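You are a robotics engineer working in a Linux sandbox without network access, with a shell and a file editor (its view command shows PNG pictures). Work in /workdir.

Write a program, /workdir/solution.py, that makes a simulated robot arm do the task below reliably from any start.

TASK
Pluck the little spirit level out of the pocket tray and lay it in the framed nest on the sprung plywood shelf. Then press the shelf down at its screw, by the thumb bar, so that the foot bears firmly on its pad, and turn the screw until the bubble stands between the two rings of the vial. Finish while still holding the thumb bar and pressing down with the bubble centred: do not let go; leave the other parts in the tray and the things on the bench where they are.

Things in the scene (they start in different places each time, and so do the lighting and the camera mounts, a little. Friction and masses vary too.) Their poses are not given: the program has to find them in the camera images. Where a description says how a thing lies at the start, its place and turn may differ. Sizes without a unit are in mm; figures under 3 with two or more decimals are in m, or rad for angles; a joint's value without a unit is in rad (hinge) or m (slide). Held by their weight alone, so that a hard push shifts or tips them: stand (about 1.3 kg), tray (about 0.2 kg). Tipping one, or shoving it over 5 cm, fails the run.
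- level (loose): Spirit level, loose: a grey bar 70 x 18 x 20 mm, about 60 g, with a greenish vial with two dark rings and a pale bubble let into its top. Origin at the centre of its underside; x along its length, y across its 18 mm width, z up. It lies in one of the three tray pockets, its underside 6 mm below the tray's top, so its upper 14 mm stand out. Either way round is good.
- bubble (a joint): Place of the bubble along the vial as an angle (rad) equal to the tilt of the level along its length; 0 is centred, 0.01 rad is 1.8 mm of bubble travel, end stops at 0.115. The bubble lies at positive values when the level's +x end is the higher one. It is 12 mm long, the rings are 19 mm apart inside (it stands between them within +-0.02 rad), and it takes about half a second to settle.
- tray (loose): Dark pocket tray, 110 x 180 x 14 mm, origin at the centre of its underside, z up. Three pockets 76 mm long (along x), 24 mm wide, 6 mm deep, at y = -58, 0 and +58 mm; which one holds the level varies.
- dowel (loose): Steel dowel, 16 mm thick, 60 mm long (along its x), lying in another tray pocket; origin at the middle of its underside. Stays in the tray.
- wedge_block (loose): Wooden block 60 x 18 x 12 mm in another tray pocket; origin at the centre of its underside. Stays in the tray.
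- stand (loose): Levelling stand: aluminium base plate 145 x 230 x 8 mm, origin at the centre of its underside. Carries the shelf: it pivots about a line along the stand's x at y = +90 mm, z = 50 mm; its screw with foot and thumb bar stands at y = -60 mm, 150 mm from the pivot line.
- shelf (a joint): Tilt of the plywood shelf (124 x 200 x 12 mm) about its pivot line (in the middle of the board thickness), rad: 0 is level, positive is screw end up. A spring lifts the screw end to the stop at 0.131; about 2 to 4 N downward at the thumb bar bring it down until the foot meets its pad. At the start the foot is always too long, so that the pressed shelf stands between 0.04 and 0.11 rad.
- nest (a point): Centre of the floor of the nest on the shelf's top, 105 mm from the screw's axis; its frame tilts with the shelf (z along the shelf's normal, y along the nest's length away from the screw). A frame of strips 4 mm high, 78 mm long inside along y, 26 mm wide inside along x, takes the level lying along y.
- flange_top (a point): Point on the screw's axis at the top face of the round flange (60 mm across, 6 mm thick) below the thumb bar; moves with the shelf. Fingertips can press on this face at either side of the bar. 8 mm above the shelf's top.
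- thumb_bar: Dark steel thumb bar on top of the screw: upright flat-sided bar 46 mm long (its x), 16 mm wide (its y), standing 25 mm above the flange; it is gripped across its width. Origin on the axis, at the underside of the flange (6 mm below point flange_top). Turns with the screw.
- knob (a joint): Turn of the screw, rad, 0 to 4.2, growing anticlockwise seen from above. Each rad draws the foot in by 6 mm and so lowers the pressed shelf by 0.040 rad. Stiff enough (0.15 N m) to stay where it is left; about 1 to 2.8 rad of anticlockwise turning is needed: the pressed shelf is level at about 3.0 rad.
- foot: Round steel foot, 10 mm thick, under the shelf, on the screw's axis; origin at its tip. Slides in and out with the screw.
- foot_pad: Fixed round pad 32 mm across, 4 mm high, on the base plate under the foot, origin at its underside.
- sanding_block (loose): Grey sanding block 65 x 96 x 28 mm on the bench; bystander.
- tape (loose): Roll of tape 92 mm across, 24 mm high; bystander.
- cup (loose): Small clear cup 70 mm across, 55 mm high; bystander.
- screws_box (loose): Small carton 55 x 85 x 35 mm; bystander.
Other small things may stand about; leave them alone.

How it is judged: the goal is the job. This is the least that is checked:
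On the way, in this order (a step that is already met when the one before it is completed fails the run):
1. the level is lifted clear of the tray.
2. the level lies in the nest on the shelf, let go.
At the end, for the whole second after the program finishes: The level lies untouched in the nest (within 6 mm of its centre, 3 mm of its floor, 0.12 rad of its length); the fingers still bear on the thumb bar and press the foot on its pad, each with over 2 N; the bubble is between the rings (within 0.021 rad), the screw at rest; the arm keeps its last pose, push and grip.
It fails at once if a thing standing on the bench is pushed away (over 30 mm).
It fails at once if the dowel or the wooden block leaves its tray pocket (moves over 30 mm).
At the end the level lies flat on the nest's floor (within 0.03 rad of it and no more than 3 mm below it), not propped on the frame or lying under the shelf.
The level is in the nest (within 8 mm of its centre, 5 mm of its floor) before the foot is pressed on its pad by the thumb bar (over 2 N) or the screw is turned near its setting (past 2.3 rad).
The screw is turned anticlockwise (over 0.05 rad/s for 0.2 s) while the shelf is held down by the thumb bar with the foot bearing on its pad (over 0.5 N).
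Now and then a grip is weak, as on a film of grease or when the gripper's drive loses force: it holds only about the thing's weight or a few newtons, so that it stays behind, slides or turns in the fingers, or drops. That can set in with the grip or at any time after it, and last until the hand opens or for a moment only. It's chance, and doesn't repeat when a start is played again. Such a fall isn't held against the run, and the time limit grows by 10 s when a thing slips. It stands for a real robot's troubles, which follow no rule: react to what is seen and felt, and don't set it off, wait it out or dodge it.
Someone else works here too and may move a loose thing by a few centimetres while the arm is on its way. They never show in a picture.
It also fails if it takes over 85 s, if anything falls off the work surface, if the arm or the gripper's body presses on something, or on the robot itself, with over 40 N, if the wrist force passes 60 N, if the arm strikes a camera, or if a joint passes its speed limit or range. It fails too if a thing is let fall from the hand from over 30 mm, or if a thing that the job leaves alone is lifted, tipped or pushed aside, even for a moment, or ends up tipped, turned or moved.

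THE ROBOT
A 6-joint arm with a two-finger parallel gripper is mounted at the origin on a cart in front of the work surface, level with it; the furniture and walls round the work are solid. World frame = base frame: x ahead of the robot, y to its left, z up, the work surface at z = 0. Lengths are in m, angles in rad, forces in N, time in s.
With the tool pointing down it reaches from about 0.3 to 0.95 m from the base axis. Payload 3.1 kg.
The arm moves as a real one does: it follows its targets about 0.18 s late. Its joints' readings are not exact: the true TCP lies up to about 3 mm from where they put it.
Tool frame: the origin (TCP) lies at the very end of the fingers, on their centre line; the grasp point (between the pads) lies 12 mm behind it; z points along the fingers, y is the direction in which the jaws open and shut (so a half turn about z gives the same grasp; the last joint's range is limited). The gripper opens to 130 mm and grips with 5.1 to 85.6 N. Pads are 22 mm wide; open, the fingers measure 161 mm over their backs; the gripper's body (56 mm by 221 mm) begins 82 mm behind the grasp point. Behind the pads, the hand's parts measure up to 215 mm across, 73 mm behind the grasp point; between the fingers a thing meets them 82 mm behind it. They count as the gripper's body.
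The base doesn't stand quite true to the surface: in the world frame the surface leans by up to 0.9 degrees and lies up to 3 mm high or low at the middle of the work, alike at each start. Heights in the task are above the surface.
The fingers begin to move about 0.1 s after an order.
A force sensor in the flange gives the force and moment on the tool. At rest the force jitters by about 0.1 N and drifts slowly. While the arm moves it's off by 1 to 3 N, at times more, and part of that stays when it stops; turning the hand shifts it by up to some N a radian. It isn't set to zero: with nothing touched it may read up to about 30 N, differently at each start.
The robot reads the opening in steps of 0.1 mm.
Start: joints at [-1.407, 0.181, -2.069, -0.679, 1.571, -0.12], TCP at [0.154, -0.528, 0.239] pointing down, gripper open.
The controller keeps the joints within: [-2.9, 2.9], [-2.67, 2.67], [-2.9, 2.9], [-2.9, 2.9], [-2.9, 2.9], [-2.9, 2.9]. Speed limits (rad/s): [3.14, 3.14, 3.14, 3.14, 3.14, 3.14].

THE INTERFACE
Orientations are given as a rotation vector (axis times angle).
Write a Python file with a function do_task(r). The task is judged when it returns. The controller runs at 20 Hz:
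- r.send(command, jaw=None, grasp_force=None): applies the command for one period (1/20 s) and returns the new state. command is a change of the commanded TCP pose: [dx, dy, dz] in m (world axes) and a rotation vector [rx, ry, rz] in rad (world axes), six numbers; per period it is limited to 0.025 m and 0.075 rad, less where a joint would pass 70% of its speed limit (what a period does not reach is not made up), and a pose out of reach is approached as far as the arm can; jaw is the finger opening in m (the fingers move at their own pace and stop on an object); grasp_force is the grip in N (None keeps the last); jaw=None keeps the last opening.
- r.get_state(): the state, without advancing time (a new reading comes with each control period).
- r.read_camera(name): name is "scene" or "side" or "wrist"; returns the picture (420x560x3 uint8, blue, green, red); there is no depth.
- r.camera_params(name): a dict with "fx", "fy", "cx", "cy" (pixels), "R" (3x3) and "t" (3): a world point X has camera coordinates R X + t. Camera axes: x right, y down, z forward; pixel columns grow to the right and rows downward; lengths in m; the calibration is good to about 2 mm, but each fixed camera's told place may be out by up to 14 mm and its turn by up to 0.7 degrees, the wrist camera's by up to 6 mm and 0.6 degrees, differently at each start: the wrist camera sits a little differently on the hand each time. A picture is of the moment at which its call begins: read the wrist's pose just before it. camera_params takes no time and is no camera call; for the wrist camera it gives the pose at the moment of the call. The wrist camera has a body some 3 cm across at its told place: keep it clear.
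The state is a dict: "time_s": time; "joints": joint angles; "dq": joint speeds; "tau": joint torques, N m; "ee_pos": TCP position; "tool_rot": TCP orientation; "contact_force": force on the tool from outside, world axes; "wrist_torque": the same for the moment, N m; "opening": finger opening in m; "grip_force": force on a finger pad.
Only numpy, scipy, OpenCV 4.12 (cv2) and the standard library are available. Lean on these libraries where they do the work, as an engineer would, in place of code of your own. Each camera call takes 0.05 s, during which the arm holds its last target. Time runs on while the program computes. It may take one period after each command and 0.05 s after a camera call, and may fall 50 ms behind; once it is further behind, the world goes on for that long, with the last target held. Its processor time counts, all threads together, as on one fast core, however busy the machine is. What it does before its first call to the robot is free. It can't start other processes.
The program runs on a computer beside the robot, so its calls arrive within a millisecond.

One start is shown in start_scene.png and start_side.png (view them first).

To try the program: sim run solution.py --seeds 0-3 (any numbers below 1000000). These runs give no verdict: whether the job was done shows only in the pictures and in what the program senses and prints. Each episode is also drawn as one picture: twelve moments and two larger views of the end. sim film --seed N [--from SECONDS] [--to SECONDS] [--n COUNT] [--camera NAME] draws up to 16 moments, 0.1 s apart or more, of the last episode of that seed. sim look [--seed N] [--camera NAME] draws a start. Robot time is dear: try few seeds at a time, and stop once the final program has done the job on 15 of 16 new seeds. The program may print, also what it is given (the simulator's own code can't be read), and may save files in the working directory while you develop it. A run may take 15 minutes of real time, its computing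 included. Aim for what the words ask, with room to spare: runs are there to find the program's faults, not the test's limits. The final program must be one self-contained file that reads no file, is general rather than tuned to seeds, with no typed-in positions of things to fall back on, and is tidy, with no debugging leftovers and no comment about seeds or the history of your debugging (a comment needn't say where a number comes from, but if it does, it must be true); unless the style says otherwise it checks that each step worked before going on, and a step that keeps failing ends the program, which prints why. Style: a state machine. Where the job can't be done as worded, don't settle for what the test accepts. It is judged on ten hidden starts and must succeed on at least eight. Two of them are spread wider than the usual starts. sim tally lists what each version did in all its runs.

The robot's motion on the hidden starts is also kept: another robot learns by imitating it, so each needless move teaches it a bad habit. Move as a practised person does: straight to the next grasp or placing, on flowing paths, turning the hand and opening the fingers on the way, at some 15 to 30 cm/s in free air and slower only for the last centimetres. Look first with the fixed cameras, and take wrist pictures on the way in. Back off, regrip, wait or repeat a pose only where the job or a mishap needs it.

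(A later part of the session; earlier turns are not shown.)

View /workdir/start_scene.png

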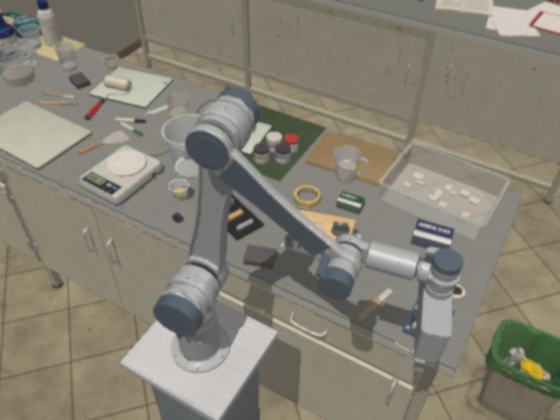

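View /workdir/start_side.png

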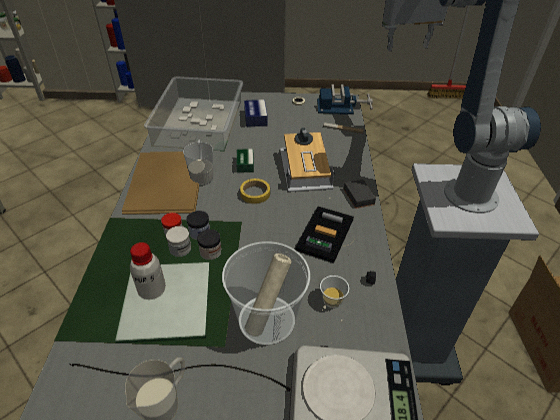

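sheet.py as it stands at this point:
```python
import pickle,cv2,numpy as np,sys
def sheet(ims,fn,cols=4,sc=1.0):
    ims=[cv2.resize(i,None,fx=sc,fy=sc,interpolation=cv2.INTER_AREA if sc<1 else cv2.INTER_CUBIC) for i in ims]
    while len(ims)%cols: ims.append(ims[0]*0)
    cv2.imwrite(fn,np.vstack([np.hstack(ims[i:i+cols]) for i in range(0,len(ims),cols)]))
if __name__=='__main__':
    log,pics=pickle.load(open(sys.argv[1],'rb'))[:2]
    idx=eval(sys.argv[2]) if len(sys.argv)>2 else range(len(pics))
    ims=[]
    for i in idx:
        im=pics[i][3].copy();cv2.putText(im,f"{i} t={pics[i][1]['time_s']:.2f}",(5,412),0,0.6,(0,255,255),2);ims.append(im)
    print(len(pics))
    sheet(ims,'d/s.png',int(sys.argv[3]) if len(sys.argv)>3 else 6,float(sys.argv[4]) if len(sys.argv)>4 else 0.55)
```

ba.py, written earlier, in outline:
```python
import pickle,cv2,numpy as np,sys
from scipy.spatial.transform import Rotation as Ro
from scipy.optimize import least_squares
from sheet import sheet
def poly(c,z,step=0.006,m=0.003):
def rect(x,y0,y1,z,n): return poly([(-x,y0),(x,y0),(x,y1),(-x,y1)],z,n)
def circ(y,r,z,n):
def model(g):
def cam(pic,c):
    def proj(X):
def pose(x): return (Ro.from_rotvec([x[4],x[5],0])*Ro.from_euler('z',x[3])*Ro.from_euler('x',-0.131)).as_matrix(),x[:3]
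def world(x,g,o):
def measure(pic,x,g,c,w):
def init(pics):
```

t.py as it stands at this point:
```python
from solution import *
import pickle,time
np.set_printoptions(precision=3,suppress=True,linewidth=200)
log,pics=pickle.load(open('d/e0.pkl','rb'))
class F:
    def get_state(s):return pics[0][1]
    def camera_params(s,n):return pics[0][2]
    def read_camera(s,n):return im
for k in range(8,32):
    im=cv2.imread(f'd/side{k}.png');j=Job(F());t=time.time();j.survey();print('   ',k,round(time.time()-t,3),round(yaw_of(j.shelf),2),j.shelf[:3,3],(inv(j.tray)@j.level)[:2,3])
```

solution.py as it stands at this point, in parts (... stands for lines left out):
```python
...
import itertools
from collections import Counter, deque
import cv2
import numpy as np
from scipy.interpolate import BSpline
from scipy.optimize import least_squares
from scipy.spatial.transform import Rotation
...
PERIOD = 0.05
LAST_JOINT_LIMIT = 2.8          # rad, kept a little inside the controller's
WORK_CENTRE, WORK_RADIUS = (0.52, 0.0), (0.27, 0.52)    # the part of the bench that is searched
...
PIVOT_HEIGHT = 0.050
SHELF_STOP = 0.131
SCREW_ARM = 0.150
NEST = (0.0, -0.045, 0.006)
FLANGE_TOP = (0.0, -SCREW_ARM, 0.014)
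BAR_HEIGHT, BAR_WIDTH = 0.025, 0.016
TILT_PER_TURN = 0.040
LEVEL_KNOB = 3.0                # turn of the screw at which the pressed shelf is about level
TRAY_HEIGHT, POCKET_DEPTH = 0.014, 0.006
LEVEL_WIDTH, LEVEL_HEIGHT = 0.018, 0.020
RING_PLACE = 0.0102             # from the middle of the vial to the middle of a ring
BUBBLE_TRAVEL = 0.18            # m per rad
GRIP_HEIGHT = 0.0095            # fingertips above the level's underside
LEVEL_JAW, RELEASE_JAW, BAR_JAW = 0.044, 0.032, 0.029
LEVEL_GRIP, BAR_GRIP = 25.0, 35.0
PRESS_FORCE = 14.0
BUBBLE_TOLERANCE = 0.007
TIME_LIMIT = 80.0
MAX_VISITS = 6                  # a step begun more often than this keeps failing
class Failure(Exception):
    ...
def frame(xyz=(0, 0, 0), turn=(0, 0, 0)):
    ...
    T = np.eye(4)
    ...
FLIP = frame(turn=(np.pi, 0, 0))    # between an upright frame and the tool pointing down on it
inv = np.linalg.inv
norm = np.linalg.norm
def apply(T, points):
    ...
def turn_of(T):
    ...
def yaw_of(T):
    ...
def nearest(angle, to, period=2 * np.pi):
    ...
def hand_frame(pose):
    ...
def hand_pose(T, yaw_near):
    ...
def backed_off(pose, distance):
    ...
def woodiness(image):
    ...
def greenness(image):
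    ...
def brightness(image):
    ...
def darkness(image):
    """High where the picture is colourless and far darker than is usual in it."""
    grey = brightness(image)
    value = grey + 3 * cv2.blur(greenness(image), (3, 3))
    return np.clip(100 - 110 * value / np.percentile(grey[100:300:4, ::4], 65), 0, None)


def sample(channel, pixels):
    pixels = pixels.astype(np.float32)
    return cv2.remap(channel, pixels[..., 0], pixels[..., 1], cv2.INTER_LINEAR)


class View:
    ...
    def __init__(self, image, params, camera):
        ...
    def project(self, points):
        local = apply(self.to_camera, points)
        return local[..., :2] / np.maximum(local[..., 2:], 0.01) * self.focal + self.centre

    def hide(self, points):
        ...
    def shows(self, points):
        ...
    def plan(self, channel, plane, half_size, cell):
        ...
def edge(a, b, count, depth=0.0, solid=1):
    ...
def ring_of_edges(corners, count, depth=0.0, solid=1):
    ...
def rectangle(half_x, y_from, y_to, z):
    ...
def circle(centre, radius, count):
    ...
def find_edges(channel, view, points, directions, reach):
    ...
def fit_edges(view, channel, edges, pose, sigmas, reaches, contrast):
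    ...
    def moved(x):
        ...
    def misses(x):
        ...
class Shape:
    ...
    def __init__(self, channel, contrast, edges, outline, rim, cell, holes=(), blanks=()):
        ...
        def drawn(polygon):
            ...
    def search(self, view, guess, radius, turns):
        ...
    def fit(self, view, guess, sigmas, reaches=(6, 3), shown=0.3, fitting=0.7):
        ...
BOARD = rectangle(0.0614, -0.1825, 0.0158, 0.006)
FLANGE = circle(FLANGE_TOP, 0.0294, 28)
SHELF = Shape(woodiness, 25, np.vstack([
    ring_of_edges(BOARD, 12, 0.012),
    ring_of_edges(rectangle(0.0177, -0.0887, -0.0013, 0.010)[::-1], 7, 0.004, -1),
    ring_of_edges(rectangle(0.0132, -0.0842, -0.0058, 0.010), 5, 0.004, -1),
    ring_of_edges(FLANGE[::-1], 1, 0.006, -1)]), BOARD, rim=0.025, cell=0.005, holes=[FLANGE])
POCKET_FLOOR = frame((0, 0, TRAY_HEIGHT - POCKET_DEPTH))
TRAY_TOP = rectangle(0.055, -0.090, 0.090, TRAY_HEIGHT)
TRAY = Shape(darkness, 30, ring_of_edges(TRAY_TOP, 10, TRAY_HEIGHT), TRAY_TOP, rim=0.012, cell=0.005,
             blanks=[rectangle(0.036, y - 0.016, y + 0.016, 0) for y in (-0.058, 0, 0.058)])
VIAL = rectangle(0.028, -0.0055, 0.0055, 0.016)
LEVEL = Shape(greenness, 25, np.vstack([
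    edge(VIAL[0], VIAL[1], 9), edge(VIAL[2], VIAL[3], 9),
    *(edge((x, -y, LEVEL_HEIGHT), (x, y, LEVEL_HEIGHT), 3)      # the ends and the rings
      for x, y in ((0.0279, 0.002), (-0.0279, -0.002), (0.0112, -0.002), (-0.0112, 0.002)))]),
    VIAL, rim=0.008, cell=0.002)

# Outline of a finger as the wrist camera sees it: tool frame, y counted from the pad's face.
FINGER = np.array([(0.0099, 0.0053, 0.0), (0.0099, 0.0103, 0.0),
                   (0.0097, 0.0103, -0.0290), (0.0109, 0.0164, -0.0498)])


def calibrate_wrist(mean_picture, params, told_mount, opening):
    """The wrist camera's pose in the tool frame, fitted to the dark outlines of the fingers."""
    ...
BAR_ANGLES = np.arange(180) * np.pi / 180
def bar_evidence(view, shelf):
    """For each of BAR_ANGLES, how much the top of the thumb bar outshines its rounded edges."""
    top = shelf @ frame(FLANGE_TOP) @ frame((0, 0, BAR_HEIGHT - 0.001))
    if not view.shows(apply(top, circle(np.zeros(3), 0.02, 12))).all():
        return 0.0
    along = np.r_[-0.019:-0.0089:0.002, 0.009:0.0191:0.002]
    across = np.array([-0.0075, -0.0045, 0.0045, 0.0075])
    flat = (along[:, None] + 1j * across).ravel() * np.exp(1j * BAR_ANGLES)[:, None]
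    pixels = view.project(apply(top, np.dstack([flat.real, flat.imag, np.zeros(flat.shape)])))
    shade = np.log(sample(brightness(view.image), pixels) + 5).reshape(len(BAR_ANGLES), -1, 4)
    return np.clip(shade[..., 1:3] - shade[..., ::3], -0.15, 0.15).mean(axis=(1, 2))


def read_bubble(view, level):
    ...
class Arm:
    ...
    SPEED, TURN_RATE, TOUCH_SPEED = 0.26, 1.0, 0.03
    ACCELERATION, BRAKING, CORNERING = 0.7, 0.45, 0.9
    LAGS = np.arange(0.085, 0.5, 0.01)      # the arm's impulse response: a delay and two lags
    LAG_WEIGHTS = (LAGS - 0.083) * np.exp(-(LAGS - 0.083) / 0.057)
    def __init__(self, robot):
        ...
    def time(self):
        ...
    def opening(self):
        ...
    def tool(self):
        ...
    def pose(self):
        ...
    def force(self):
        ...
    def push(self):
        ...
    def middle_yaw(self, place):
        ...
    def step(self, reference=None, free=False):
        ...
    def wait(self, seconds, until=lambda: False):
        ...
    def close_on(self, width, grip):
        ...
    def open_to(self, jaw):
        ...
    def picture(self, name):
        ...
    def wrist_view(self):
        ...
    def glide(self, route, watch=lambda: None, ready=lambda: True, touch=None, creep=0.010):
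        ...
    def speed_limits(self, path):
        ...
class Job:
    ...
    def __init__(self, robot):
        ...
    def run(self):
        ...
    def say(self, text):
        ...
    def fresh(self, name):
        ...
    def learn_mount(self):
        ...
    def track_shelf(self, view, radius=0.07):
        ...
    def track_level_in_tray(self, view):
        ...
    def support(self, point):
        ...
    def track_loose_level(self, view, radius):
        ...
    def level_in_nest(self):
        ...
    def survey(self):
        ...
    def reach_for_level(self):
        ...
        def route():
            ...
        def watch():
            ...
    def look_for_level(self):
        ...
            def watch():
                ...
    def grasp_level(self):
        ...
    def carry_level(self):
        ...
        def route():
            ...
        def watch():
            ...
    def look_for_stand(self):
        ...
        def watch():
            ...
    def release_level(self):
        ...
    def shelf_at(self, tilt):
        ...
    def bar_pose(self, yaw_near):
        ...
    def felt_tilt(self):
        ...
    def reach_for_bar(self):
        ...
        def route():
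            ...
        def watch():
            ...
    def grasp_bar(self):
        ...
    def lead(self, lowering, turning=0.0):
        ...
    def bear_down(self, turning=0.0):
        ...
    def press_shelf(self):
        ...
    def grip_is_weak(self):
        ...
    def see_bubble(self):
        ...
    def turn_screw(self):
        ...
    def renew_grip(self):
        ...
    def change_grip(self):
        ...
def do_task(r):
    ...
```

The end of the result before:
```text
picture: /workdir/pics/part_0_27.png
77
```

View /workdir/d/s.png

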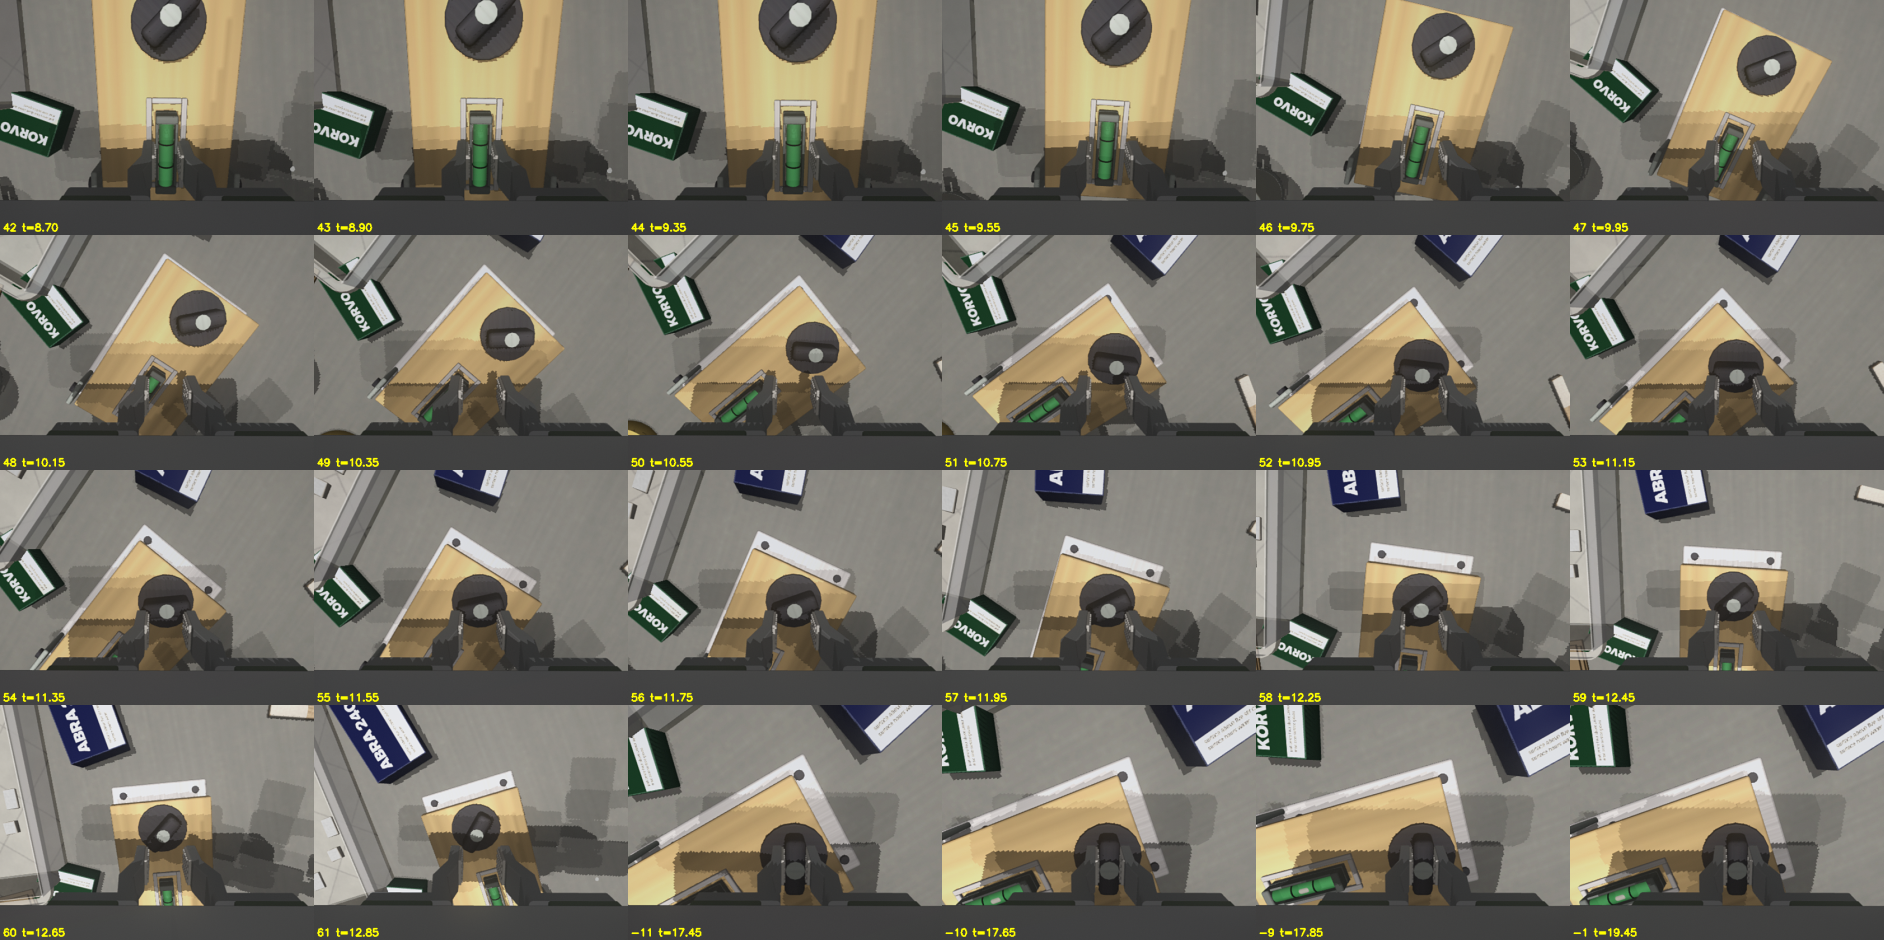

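```bash
cd /workdir; cat > t.py <<'E'
from solution import *
import pickle
from sheet import sheet
log,pics=pickle.load(open('d/e0.pkl','rb'))
sheet([pics[i][3][:170,:170] for i in (16,17,20,21,27,28)]+[pics[0][3][205:375,190:360],pics[18][3][70:240,90:260]],'d/s.png',4,2.8)
log,pics,info=pickle.load(open('d/e2.pkl','rb'))
ims=[]
for i in list(range(8,16))+list(range(36,68,2)):
    s,p,im=pics[i][1:];tool=frame(s['ee_pos'],s['tool_rot']);v=View(im,p,tool@info['mount'])
    sh=SHELF.fit(v,info['shelf'],(0.01,0.01,0.002,0.002,0.002,0.05),(10,5,3),0.1,0.3)
    if sh is None: continue
    e=bar_evidence(v,sh)
    pl=cv2.resize(cv2.convertScaleAbs(v.plan(im,sh@frame(FLANGE_TOP)@frame((0,0,.024)),(.035,.035),.0005),alpha=2.2),(280,280))
    if np.ndim(e):
        for k in range(180): pl[int(240-e[k]*200),k]=(0,0,255)
        cv2.putText(pl,f'{i} {e.argmax()} {e.max():.2f}',(5,20),0,.6,(255,0,0),2)
    ims.append(pl)
sheet(ims,'d/m1.png',7)
E
python3 t.py
```

View /workdir/d/s.png

View /workdir/d/m1.png

View /workdir/pics/part_0_27.png

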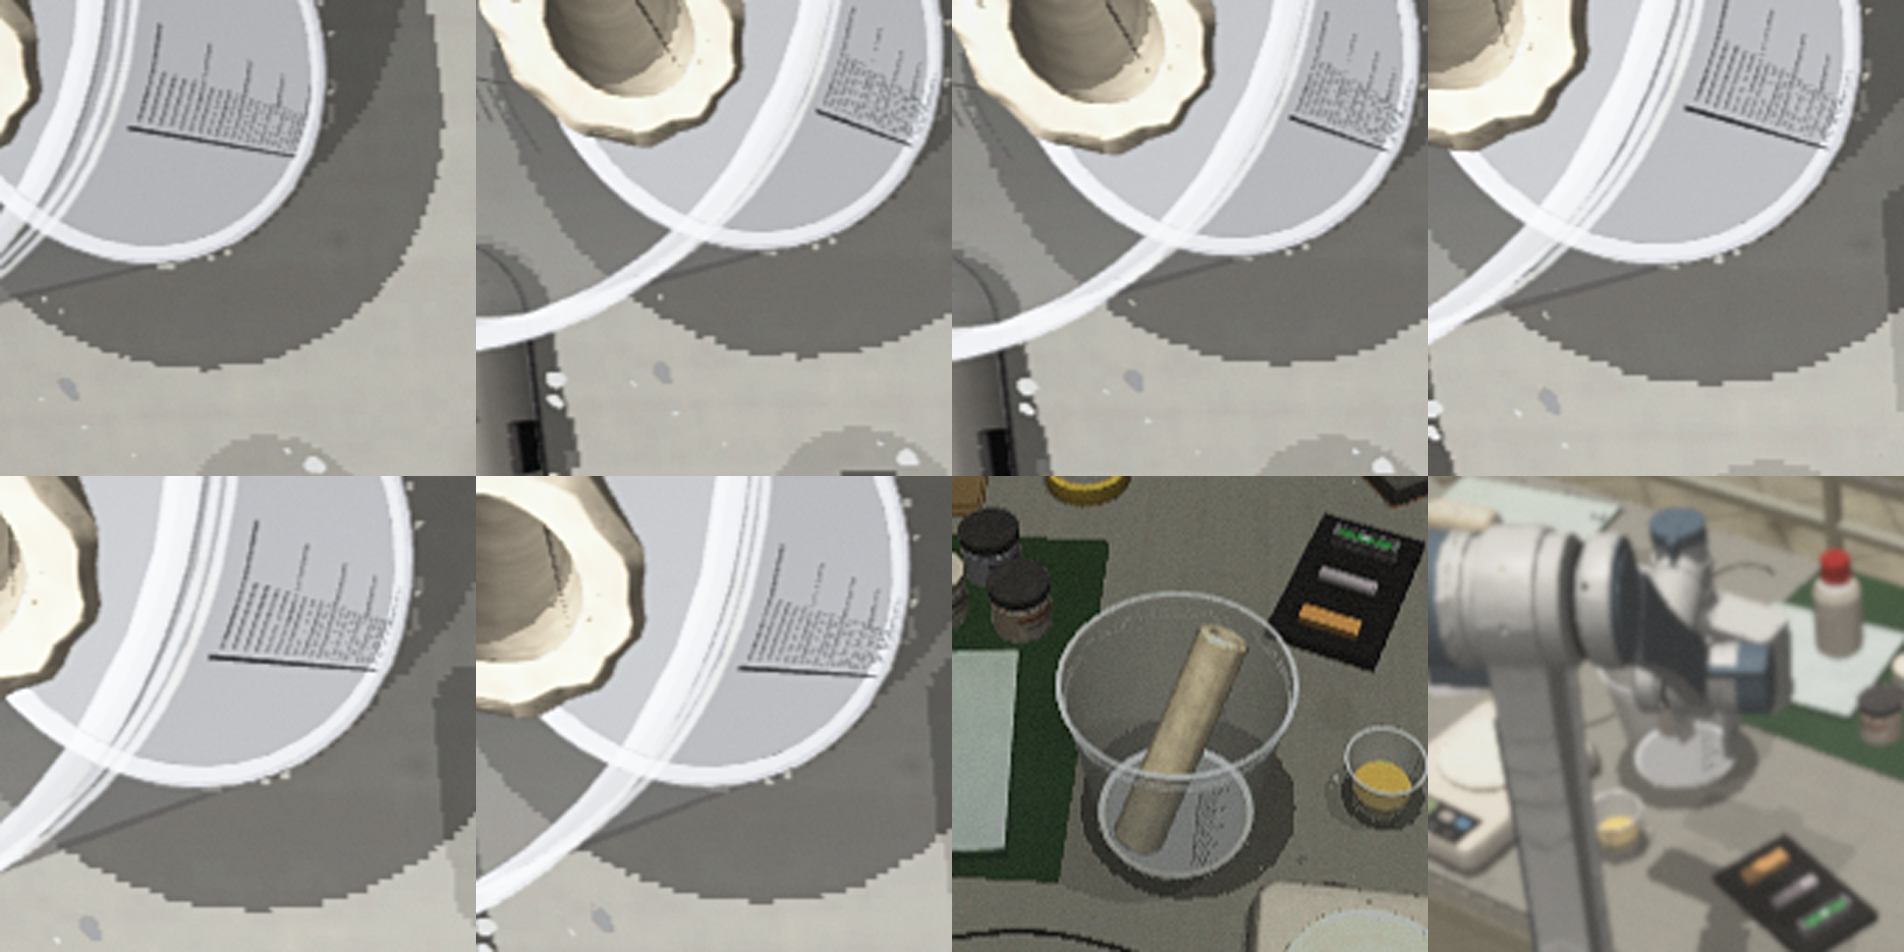

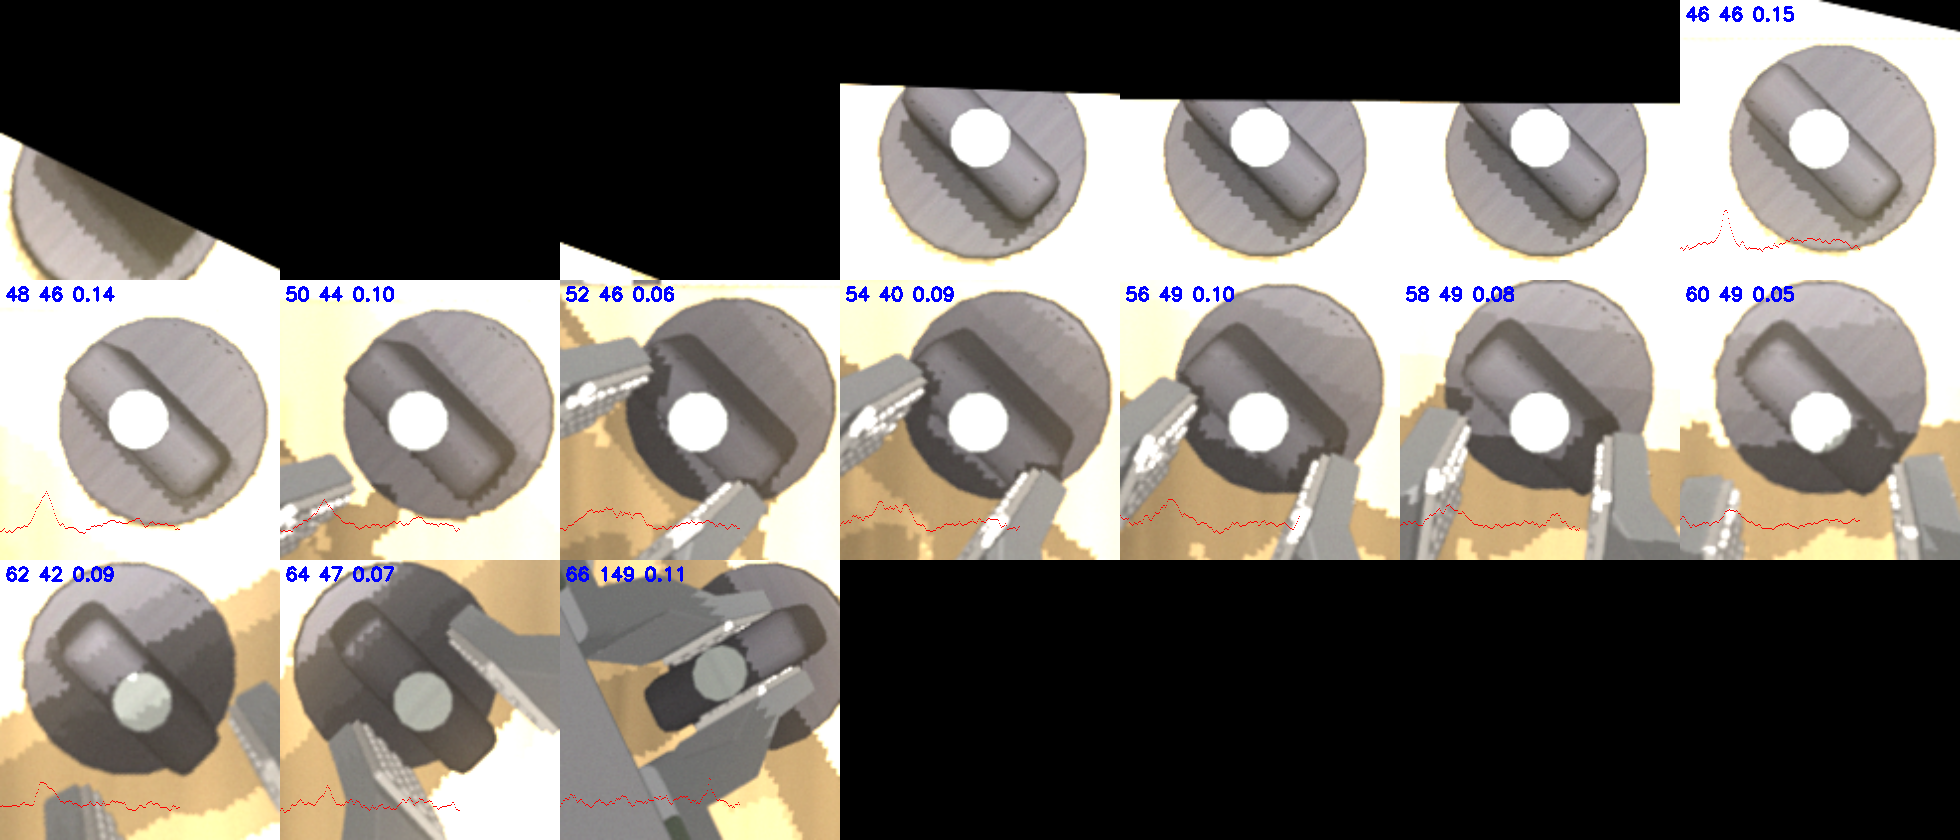

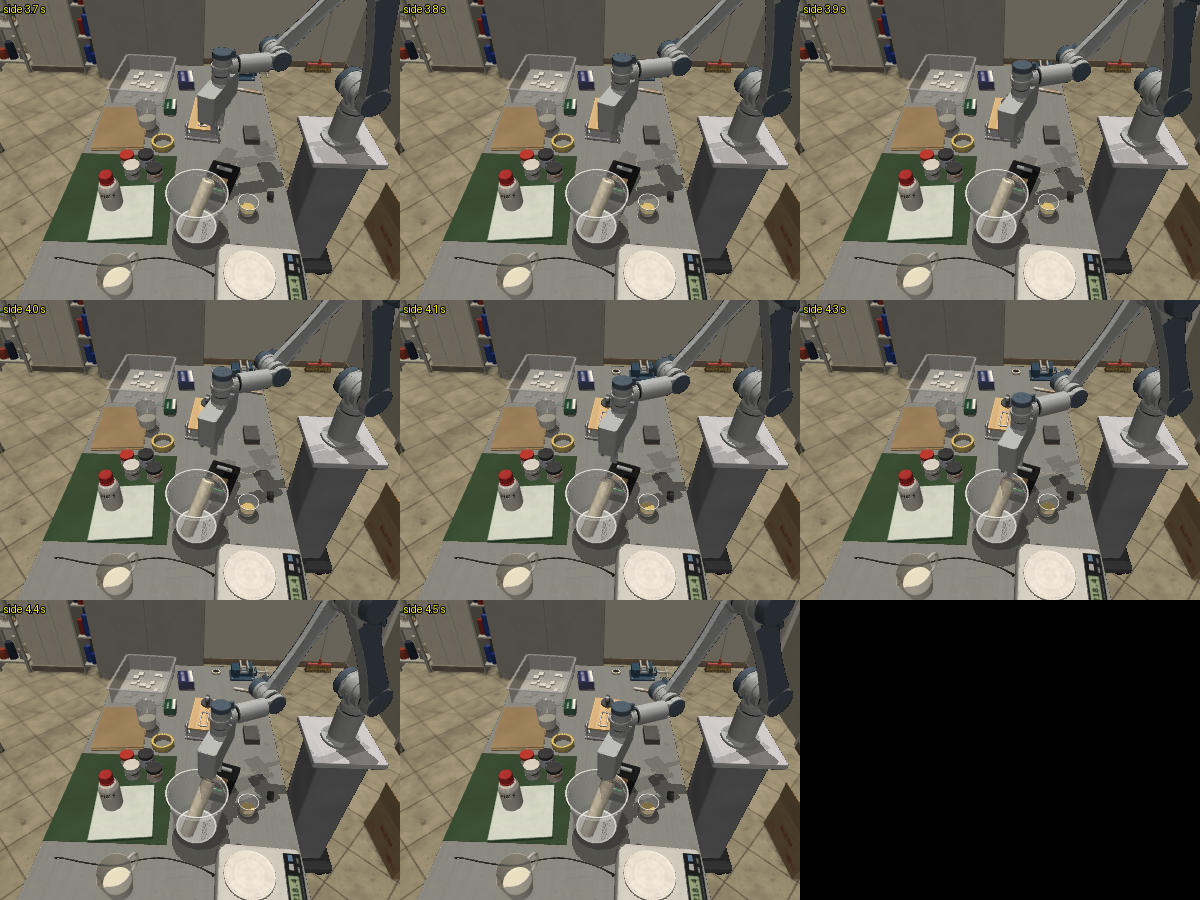

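```bash
cd /workdir; cat > t.py <<'E'
from ba import *
log,pics=pickle.load(open('d/e0.pkl','rb'));x,g,c=pickle.load(open('d/ba0.pkl','rb'));c[2]=-0.006
def ray(i,u,v):
    p=pics[i][2]
    if i: proj,o,R=cam(pics[i],c)
    else:
        R=p['R'];o=-R.T@p['t']+np.array([0.455-0.4535,0.215-0.2045,0])*-1
    return o,R.T@[(u-p['cx'])/p['fx'],(v-p['cy'])/p['fy'],1]
pts=[(17,u/2.8,v/2.8) for u,v in[(334,0),(322,70),(280,160),(215,238),(130,298),(5,335)]]+[(28,u/2.8,v/2.8) for u,v in[(236,0),(225,100),(190,200),(130,295),(10,410)]]+[(27,u/2.8,v/2.8) for u,v in[(182,0),(172,100),(140,190),(80,275)]]+[(0,190+u/2.8,205+v/2.8) for u,v in[(107,209),(345,209),(226,118),(226,303)]]
def at(p,z):o,d=ray(*p);return (o+d*(z-o[2])/d[2])[:2]
r=least_squares(lambda v:[np.linalg.norm(at(p,v[2])-v[:2])-v[3] for p in pts],[.6,.5,.15,.09]);print(r.x,r.fun*1000)
pts=[(17,149/2.8,30/2.8),(28,20/2.8,110/2.8),(0,190+270/2.8,205+162/2.8)]
r=least_squares(lambda v:np.concatenate([at(p,v[2])-v[:2] for p in pts]),[.6,.5,.15]);print(r.x,r.fun*1000)
E
python3 t.py; rm pics/look*; for s in $(seq 32 111); do sim look --seed $s --camera side; done >/dev/null; cat > t.py <<'E'
from solution import *
import pickle,time,glob,io,contextlib
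np.set_printoptions(precision=3,suppress=True,linewidth=200)
log,pics=pickle.load(open('d/e0.pkl','rb'))
fs=sorted(glob.glob('pics/look*'),key=lambda f:int(f.split('_')[1][:-4]))
for k,f in enumerate(fs): cv2.imwrite(f'd/side{k+32}.png',cv2.imread(f))
class F:
    def get_state(s):return pics[0][1]
    def camera_params(s,n):return pics[0][2]
    def read_camera(s,n):return im
out=[];ims=[]
from sheet import sheet
for k in range(8,112):
    im=cv2.imread(f'd/side{k}.png');j=Job(F())
    with contextlib.redirect_stdout(io.StringIO()): nx=j.survey()
    out.append([k,*j.shelf[:2,3],yaw_of(j.shelf),*j.tray[:2,3],*j.level[:2,3],yaw_of(j.level)])
    view=View(*j.arm.picture('side'));im=im.copy()
    for T,S in((j.shelf,SHELF),(j.tray,TRAY),(j.level,LEVEL)):
        for u in view.project(apply(T,S.edges[:,:3])): im[int(u[1]),int(u[0])]=(255,0,255)
    cv2.putText(im,str(k)+('' if nx!=j.survey else ' FAIL'),(205,345),0,.6,(0,255,255),2)
    if k>=32:ims.append(im[100:350,200:410])
sheet(ims,'d/m1.png',10,0.95)
out=np.array(out);np.save('d/starts.npy',out);print(out.min(0),out.max(0));print(out[np.argsort(-out[:,7])[:16]])
E
python3 t.py
```

View /workdir/d/m1.png

```text
[0.6072 0.4684 0.175  0.088 ] [-0.1471  1.1768  1.3895  1.0451  0.5659 -0.6777 -2.0915 -1.3241 -1.3507 -1.6884 -0.8392  0.503   1.6116  1.4759 -0.09    0.5208  0.6395 -0.3039 -0.4154]
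[0.5751 0.4211 0.1707] [-0.3498  0.2103 -0.7565 -0.0609  1.1063 -0.1494]
[ 8.     0.429 -0.277 -0.317  0.375 -0.45   0.373 -0.45  -0.85 ] [111.      0.715   0.07    0.432   0.725   0.315   0.725   0.368   0.87 ]
[[ 99.      0.584  -0.025   0.387   0.49    0.315   0.47    0.368   0.32 ]
 [ 78.      0.631  -0.137   0.305   0.41    0.3     0.396   0.352   0.19 ]
 [ 96.      0.534   0.021   0.024   0.46    0.29    0.449   0.349   0.19 ]
 [ 26.      0.484  -0.061   0.18    0.45    0.275   0.463   0.34   -0.2  ]
 [ 54.      0.499  -0.172   0.068   0.44    0.25    0.438   0.316   0.06 ]
 [ 85.      0.512  -0.149   0.022   0.535   0.25    0.529   0.313  -0.07 ]
 [ 33.      0.593  -0.038  -0.119   0.455   0.31    0.452   0.311   0.32 ]
 [ 22.      0.589  -0.062   0.161   0.56    0.245   0.546   0.31    0.06 ]
 [ 71.      0.616  -0.048   0.159   0.525   0.25    0.535   0.309  -0.07 ]
 [ 27.      0.635  -0.054  -0.095   0.52    0.245   0.535   0.309  -0.3  ]
 [ 52.      0.613   0.013  -0.302   0.505   0.245   0.534   0.305  -0.33 ]
 [ 82.      0.569  -0.067   0.409   0.45    0.295   0.453   0.298  -0.33 ]
 [105.      0.504  -0.098   0.052   0.52    0.295   0.52    0.295   0.45 ]
 [104.      0.549  -0.126  -0.207   0.44    0.285   0.442   0.291   0.06 ]
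 [ 14.      0.487  -0.047   0.29    0.445   0.29    0.446   0.288   0.45 ]
 [ 23.      0.575   0.07   -0.23    0.46    0.23    0.478   0.287  -0.33 ]]
```

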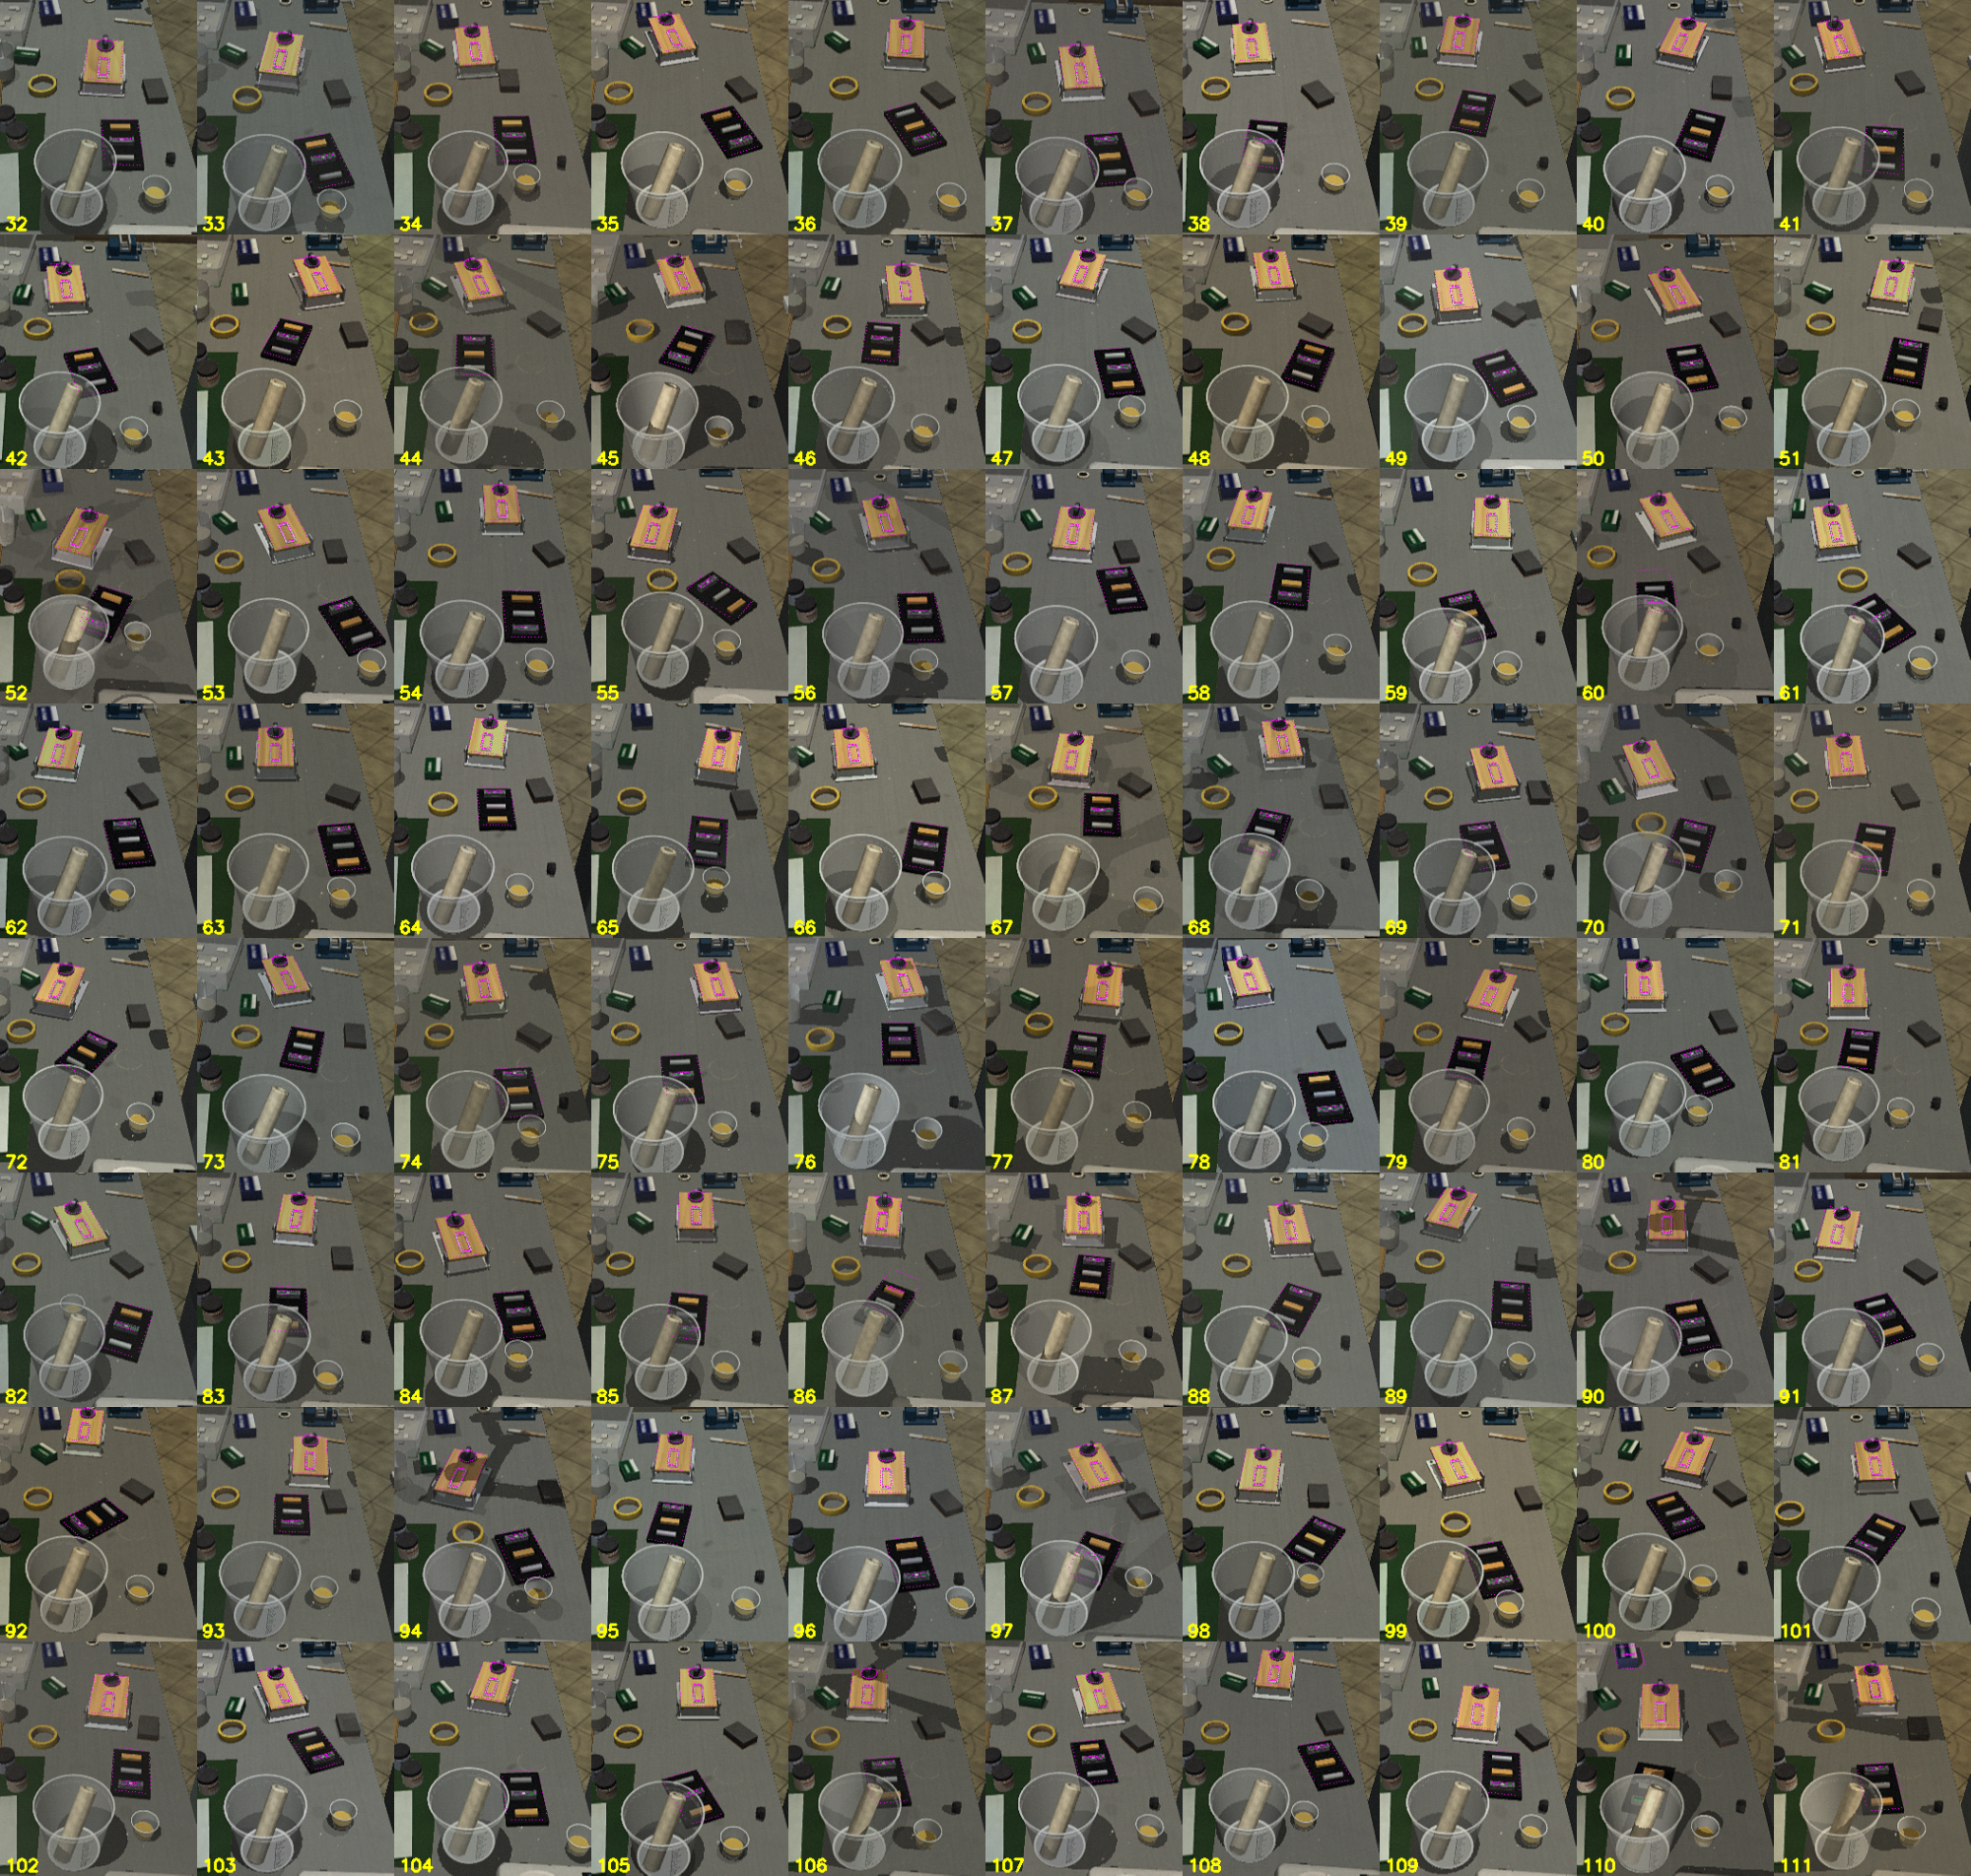

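```bash
cd /workdir; python3 - <<'E'
s=open('solution.py').read()
def rep(a,b,n=1):
    global s
    assert s.count(a)>=1,a
    s=s.replace(a,b)
rep("value = grey + 3 * cv2.blur(greenness(image), (3, 3))","smooth = cv2.split(cv2.blur(image, (3, 3)))\n    colour = np.maximum.reduce(smooth) - np.minimum.reduce(smooth)\n    value = grey + 2.5 * cv2.subtract(colour, 5)")
rep("def sample(channel",'''def pale_lines(image):
    return cv2.morphologyEx(brightness(image), cv2.MORPH_TOPHAT, np.ones((5, 5)))


def sample(channel''')
rep("# Outline of a finger",'''# The rim of the large clear beaker, the one thing near the work that is tall enough to meet the hand.
BEAKER_RADIUS, BEAKER_HEIGHT = 0.091, 0.175
BEAKER = Shape(pale_lines, 10, None, circle((0, 0, BEAKER_HEIGHT), BEAKER_RADIUS, 48), rim=0.008,
               cell=0.003, holes=[circle((0, 0, BEAKER_HEIGHT), BEAKER_RADIUS - 0.007, 48)])

# Points on the outside of the hand (tool frame): fingers, body and camera.
HAND = np.vstack([ring_of_edges(rectangle(x, -y, y, z), 9)[:, :3] for x, y, z in (
    (0.011, 0.056, 0), (0.013, 0.075, -0.06), (0.021, 0.108, -0.085), (0.029, 0.111, -0.095),
    (0.033, 0.111, -0.125), (0.033, 0.111, -0.16))]
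    + [rectangle(0.029, -0.111, 0.111, z) for z in (-0.09, -0.125, -0.16)]
    + [circle((0.077, -0.011, -0.162), 0.02, 8)])

# Outline of a finger''')
rep('''    local = apply(self.to_camera''','''    local = apply(self.to_camera''') if 0 else None
rep('''    if not view.shows(apply(top, circle(np.zeros(3), 0.02, 12))).all():
        return 0.0
''','')
rep('''    return np.clip(shade[..., 1:3] - shade[..., ::3], -0.15, 0.15).mean(axis=(1, 2))''','''    shown = sample(view.clear, pixels).reshape(shade.shape).min(axis=2, keepdims=True) > 0.99
    return (shown * np.clip(shade[..., 1:3] - shade[..., ::3], -0.15, 0.15)).mean(axis=(1, 2))''')
open('solution.py','w').write(s)
E
cat > t2.py <<'E'
from solution import *
import pickle,time
np.set_printoptions(precision=3,suppress=True,linewidth=200)
log,pics=pickle.load(open('d/e0.pkl','rb'))
p=pics[0][2];T=np.eye(4);T[:3,:3]=p['R'];T[:3,3]=p['t']
o=[]
for k in range(8,112):
    v=View(cv2.imread(f'd/side{k}.png'),p,inv(T));t=time.time()
    s,b=BEAKER.search(v,frame((*WORK_CENTRE,0)),WORK_RADIUS,[0]);t=time.time()-t
    s2,_=BEAKER.search(v,frame((0.52,-0.1,0)),(0.27,0.4),[0]);o.append([s,s2,*b[:2,3],t])
o=np.array(o);print(o.min(0),o.max(0),np.median(o,0))
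rng=np.random.default_rng(0);B=np.array([.607,.468])
def clear(T):
    P=apply(T,HAND);P=P[P[:,2]<.19];return (norm(P[:,:2]-B,axis=1)-.091).min()
from collections import Counter
C=Counter();opts=[(0,0),(0,-.3),(-1.57,0),(-1.57,.3),(1.57,-.3),(1.57,-.5)];ok=Counter();n=0
for i in range(4000):
    x,y,a=rng.uniform(.38,.63),rng.uniform(.07,.33),rng.normal(0,.35)
    if np.hypot(x,y)>.66: continue
    L=frame((x,y,.008),(0,0,a))@frame((0,rng.choice([-.058,0,.058]),0));n+=1
    c=[clear(L@frame((0,0,.01),(0,0,t))@frame(turn=(0,l,0))@FLIP) for t,l in opts]
    for q,cc in zip(opts,c): ok[q]+=cc<0
    C[next((q for q,cc in zip(opts,c) if cc>.025),None)]+=1
print(n,ok,C)
E
python3 t2.py; python3 t.py | head -1
```

```text
[0.137 0.093 0.586 0.426 0.001] [0.478 0.142 0.628 0.489 0.004] [0.243 0.112 0.604 0.459 0.002]
3803 Counter({(0, 0): np.int64(380), (0, -0.3): np.int64(259), (-1.57, 0): np.int64(137), (-1.57, 0.3): np.int64(51), (1.57, -0.3): np.int64(51), (1.57, -0.5): np.int64(41)}) Counter({(0, 0): 3154, (-1.57, 0): 301, (0, -0.3): 200, (-1.57, 0.3): 79, None: 64, (1.57, -0.5): 5})
Traceback (most recent call last):
  File "/workdir/t.py", line 15, in <module>
    with contextlib.redirect_stdout(io.StringIO()): nx=j.survey()
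                                                       ~~~~~~~~^^
  File "/workdir/solution.py", line 676, in survey
    tray_match, tray = TRAY.search(view, bench, WORK_RADIUS, turns)
                       ~~~~~~~~~~~^^^^^^^^^^^^^^^^^^^^^^^^^^^^^^^^^
  File "/workdir/solution.py", line 266, in search
    scores = cv2.matchTemplate(plan, cv2.warpAffine(self.template, spin, self.template.shape),
cv2.error: OpenCV(4.12.0) /io/opencv/modules/imgproc/src/templmatch.cpp:1168: error: (-215:Assertion failed) (depth == CV_8U || depth == CV_32F) && type == _templ.type() && _img.dims() <= 2 in function 'matchTemplate'
```

```bash
cd /workdir; sed -i 's/value = grey + 2.5 \* cv2.subtract(colour, 5)/value = grey + 2.5 * cv2.subtract(colour, 5).astype(np.float32)/' solution.py; wc -l solution.py; python3 t.py | head -1; cat > t2.py <<'E'
from solution import *
import pickle,time
np.set_printoptions(precision=3,suppress=True,linewidth=200)
log,pics=pickle.load(open('d/e0.pkl','rb'))
p=pics[0][2];T=np.eye(4);T[:3,:3]=p['R'];T[:3,3]=p['t']
for con,w,rim,cell in((10,.007,.008,.003),(10,.004,.005,.002),(15,.004,.005,.002),(6,.004,.005,.002)):
  RIM=circle((0,0,.175),.088+w/2,48)
  S=Shape(pale_lines,con,ring_of_edges(circle((0,0,.175),.090,48),1),RIM,rim=rim,cell=cell,holes=[circle((0,0,.175),.088-w/2,48)])
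  o=[]
  for k in range(8,112):
    v=View(cv2.imread(f'd/side{k}.png'),p,inv(T));t=time.time()
    s,b=S.search(v,frame((*WORK_CENTRE,0)),WORK_RADIUS,[0]);t=time.time()-t
    s2,b2=S.search(v,frame((0.52,-0.1,0)),(0.27,0.4),[0])
    f=[fit_edges(v,pale_lines(v.image),S.edges,q,(.005,.005,.005,1e-3,1e-3,1e-3),(3,2),5)[2] for q in(b,b2)]
    o.append([s,s2,s-s2,*f,*b[:2,3],t])
  o=np.array(o);print(con,w,'\n',o.min(0),'\n',o.max(0),'\n',np.median(o,0))
E
python3 t2.py
```

```text
979 solution.py
[ 8.     0.429 -0.277 -0.317  0.375  0.06   0.373  0.011 -0.85 ] [111.      0.715   0.07    0.432   0.79    0.315   0.79    0.368   0.87 ]
10 0.007 
 [0.145 0.094 0.025 0.562 0.188 0.586 0.426 0.002] 
 [0.496 0.137 0.377 1.    0.521 0.628 0.489 0.004] 
 [0.271 0.112 0.159 0.979 0.333 0.604 0.459 0.002]
10 0.004 
 [0.157 0.067 0.073 0.438 0.208 0.586 0.428 0.003] 
 [0.495 0.11  0.404 1.    0.5   0.628 0.49  0.005] 
 [0.239 0.082 0.162 0.979 0.312 0.604 0.462 0.004]
15 0.004 
 [0.157 0.06  0.072 0.688 0.188 0.586 0.428 0.003] 
 [0.521 0.103 0.42  1.    0.5   0.628 0.486 0.005] 
 [0.247 0.078 0.171 0.979 0.323 0.604 0.459 0.004]
6 0.004 
 [0.159 0.072 0.07  0.417 0.167 0.586 0.438 0.003] 
 [0.462 0.117 0.374 1.    0.479 0.626 0.49  0.005] 
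 [0.23  0.088 0.145 0.958 0.333 0.606 0.466 0.004]
```

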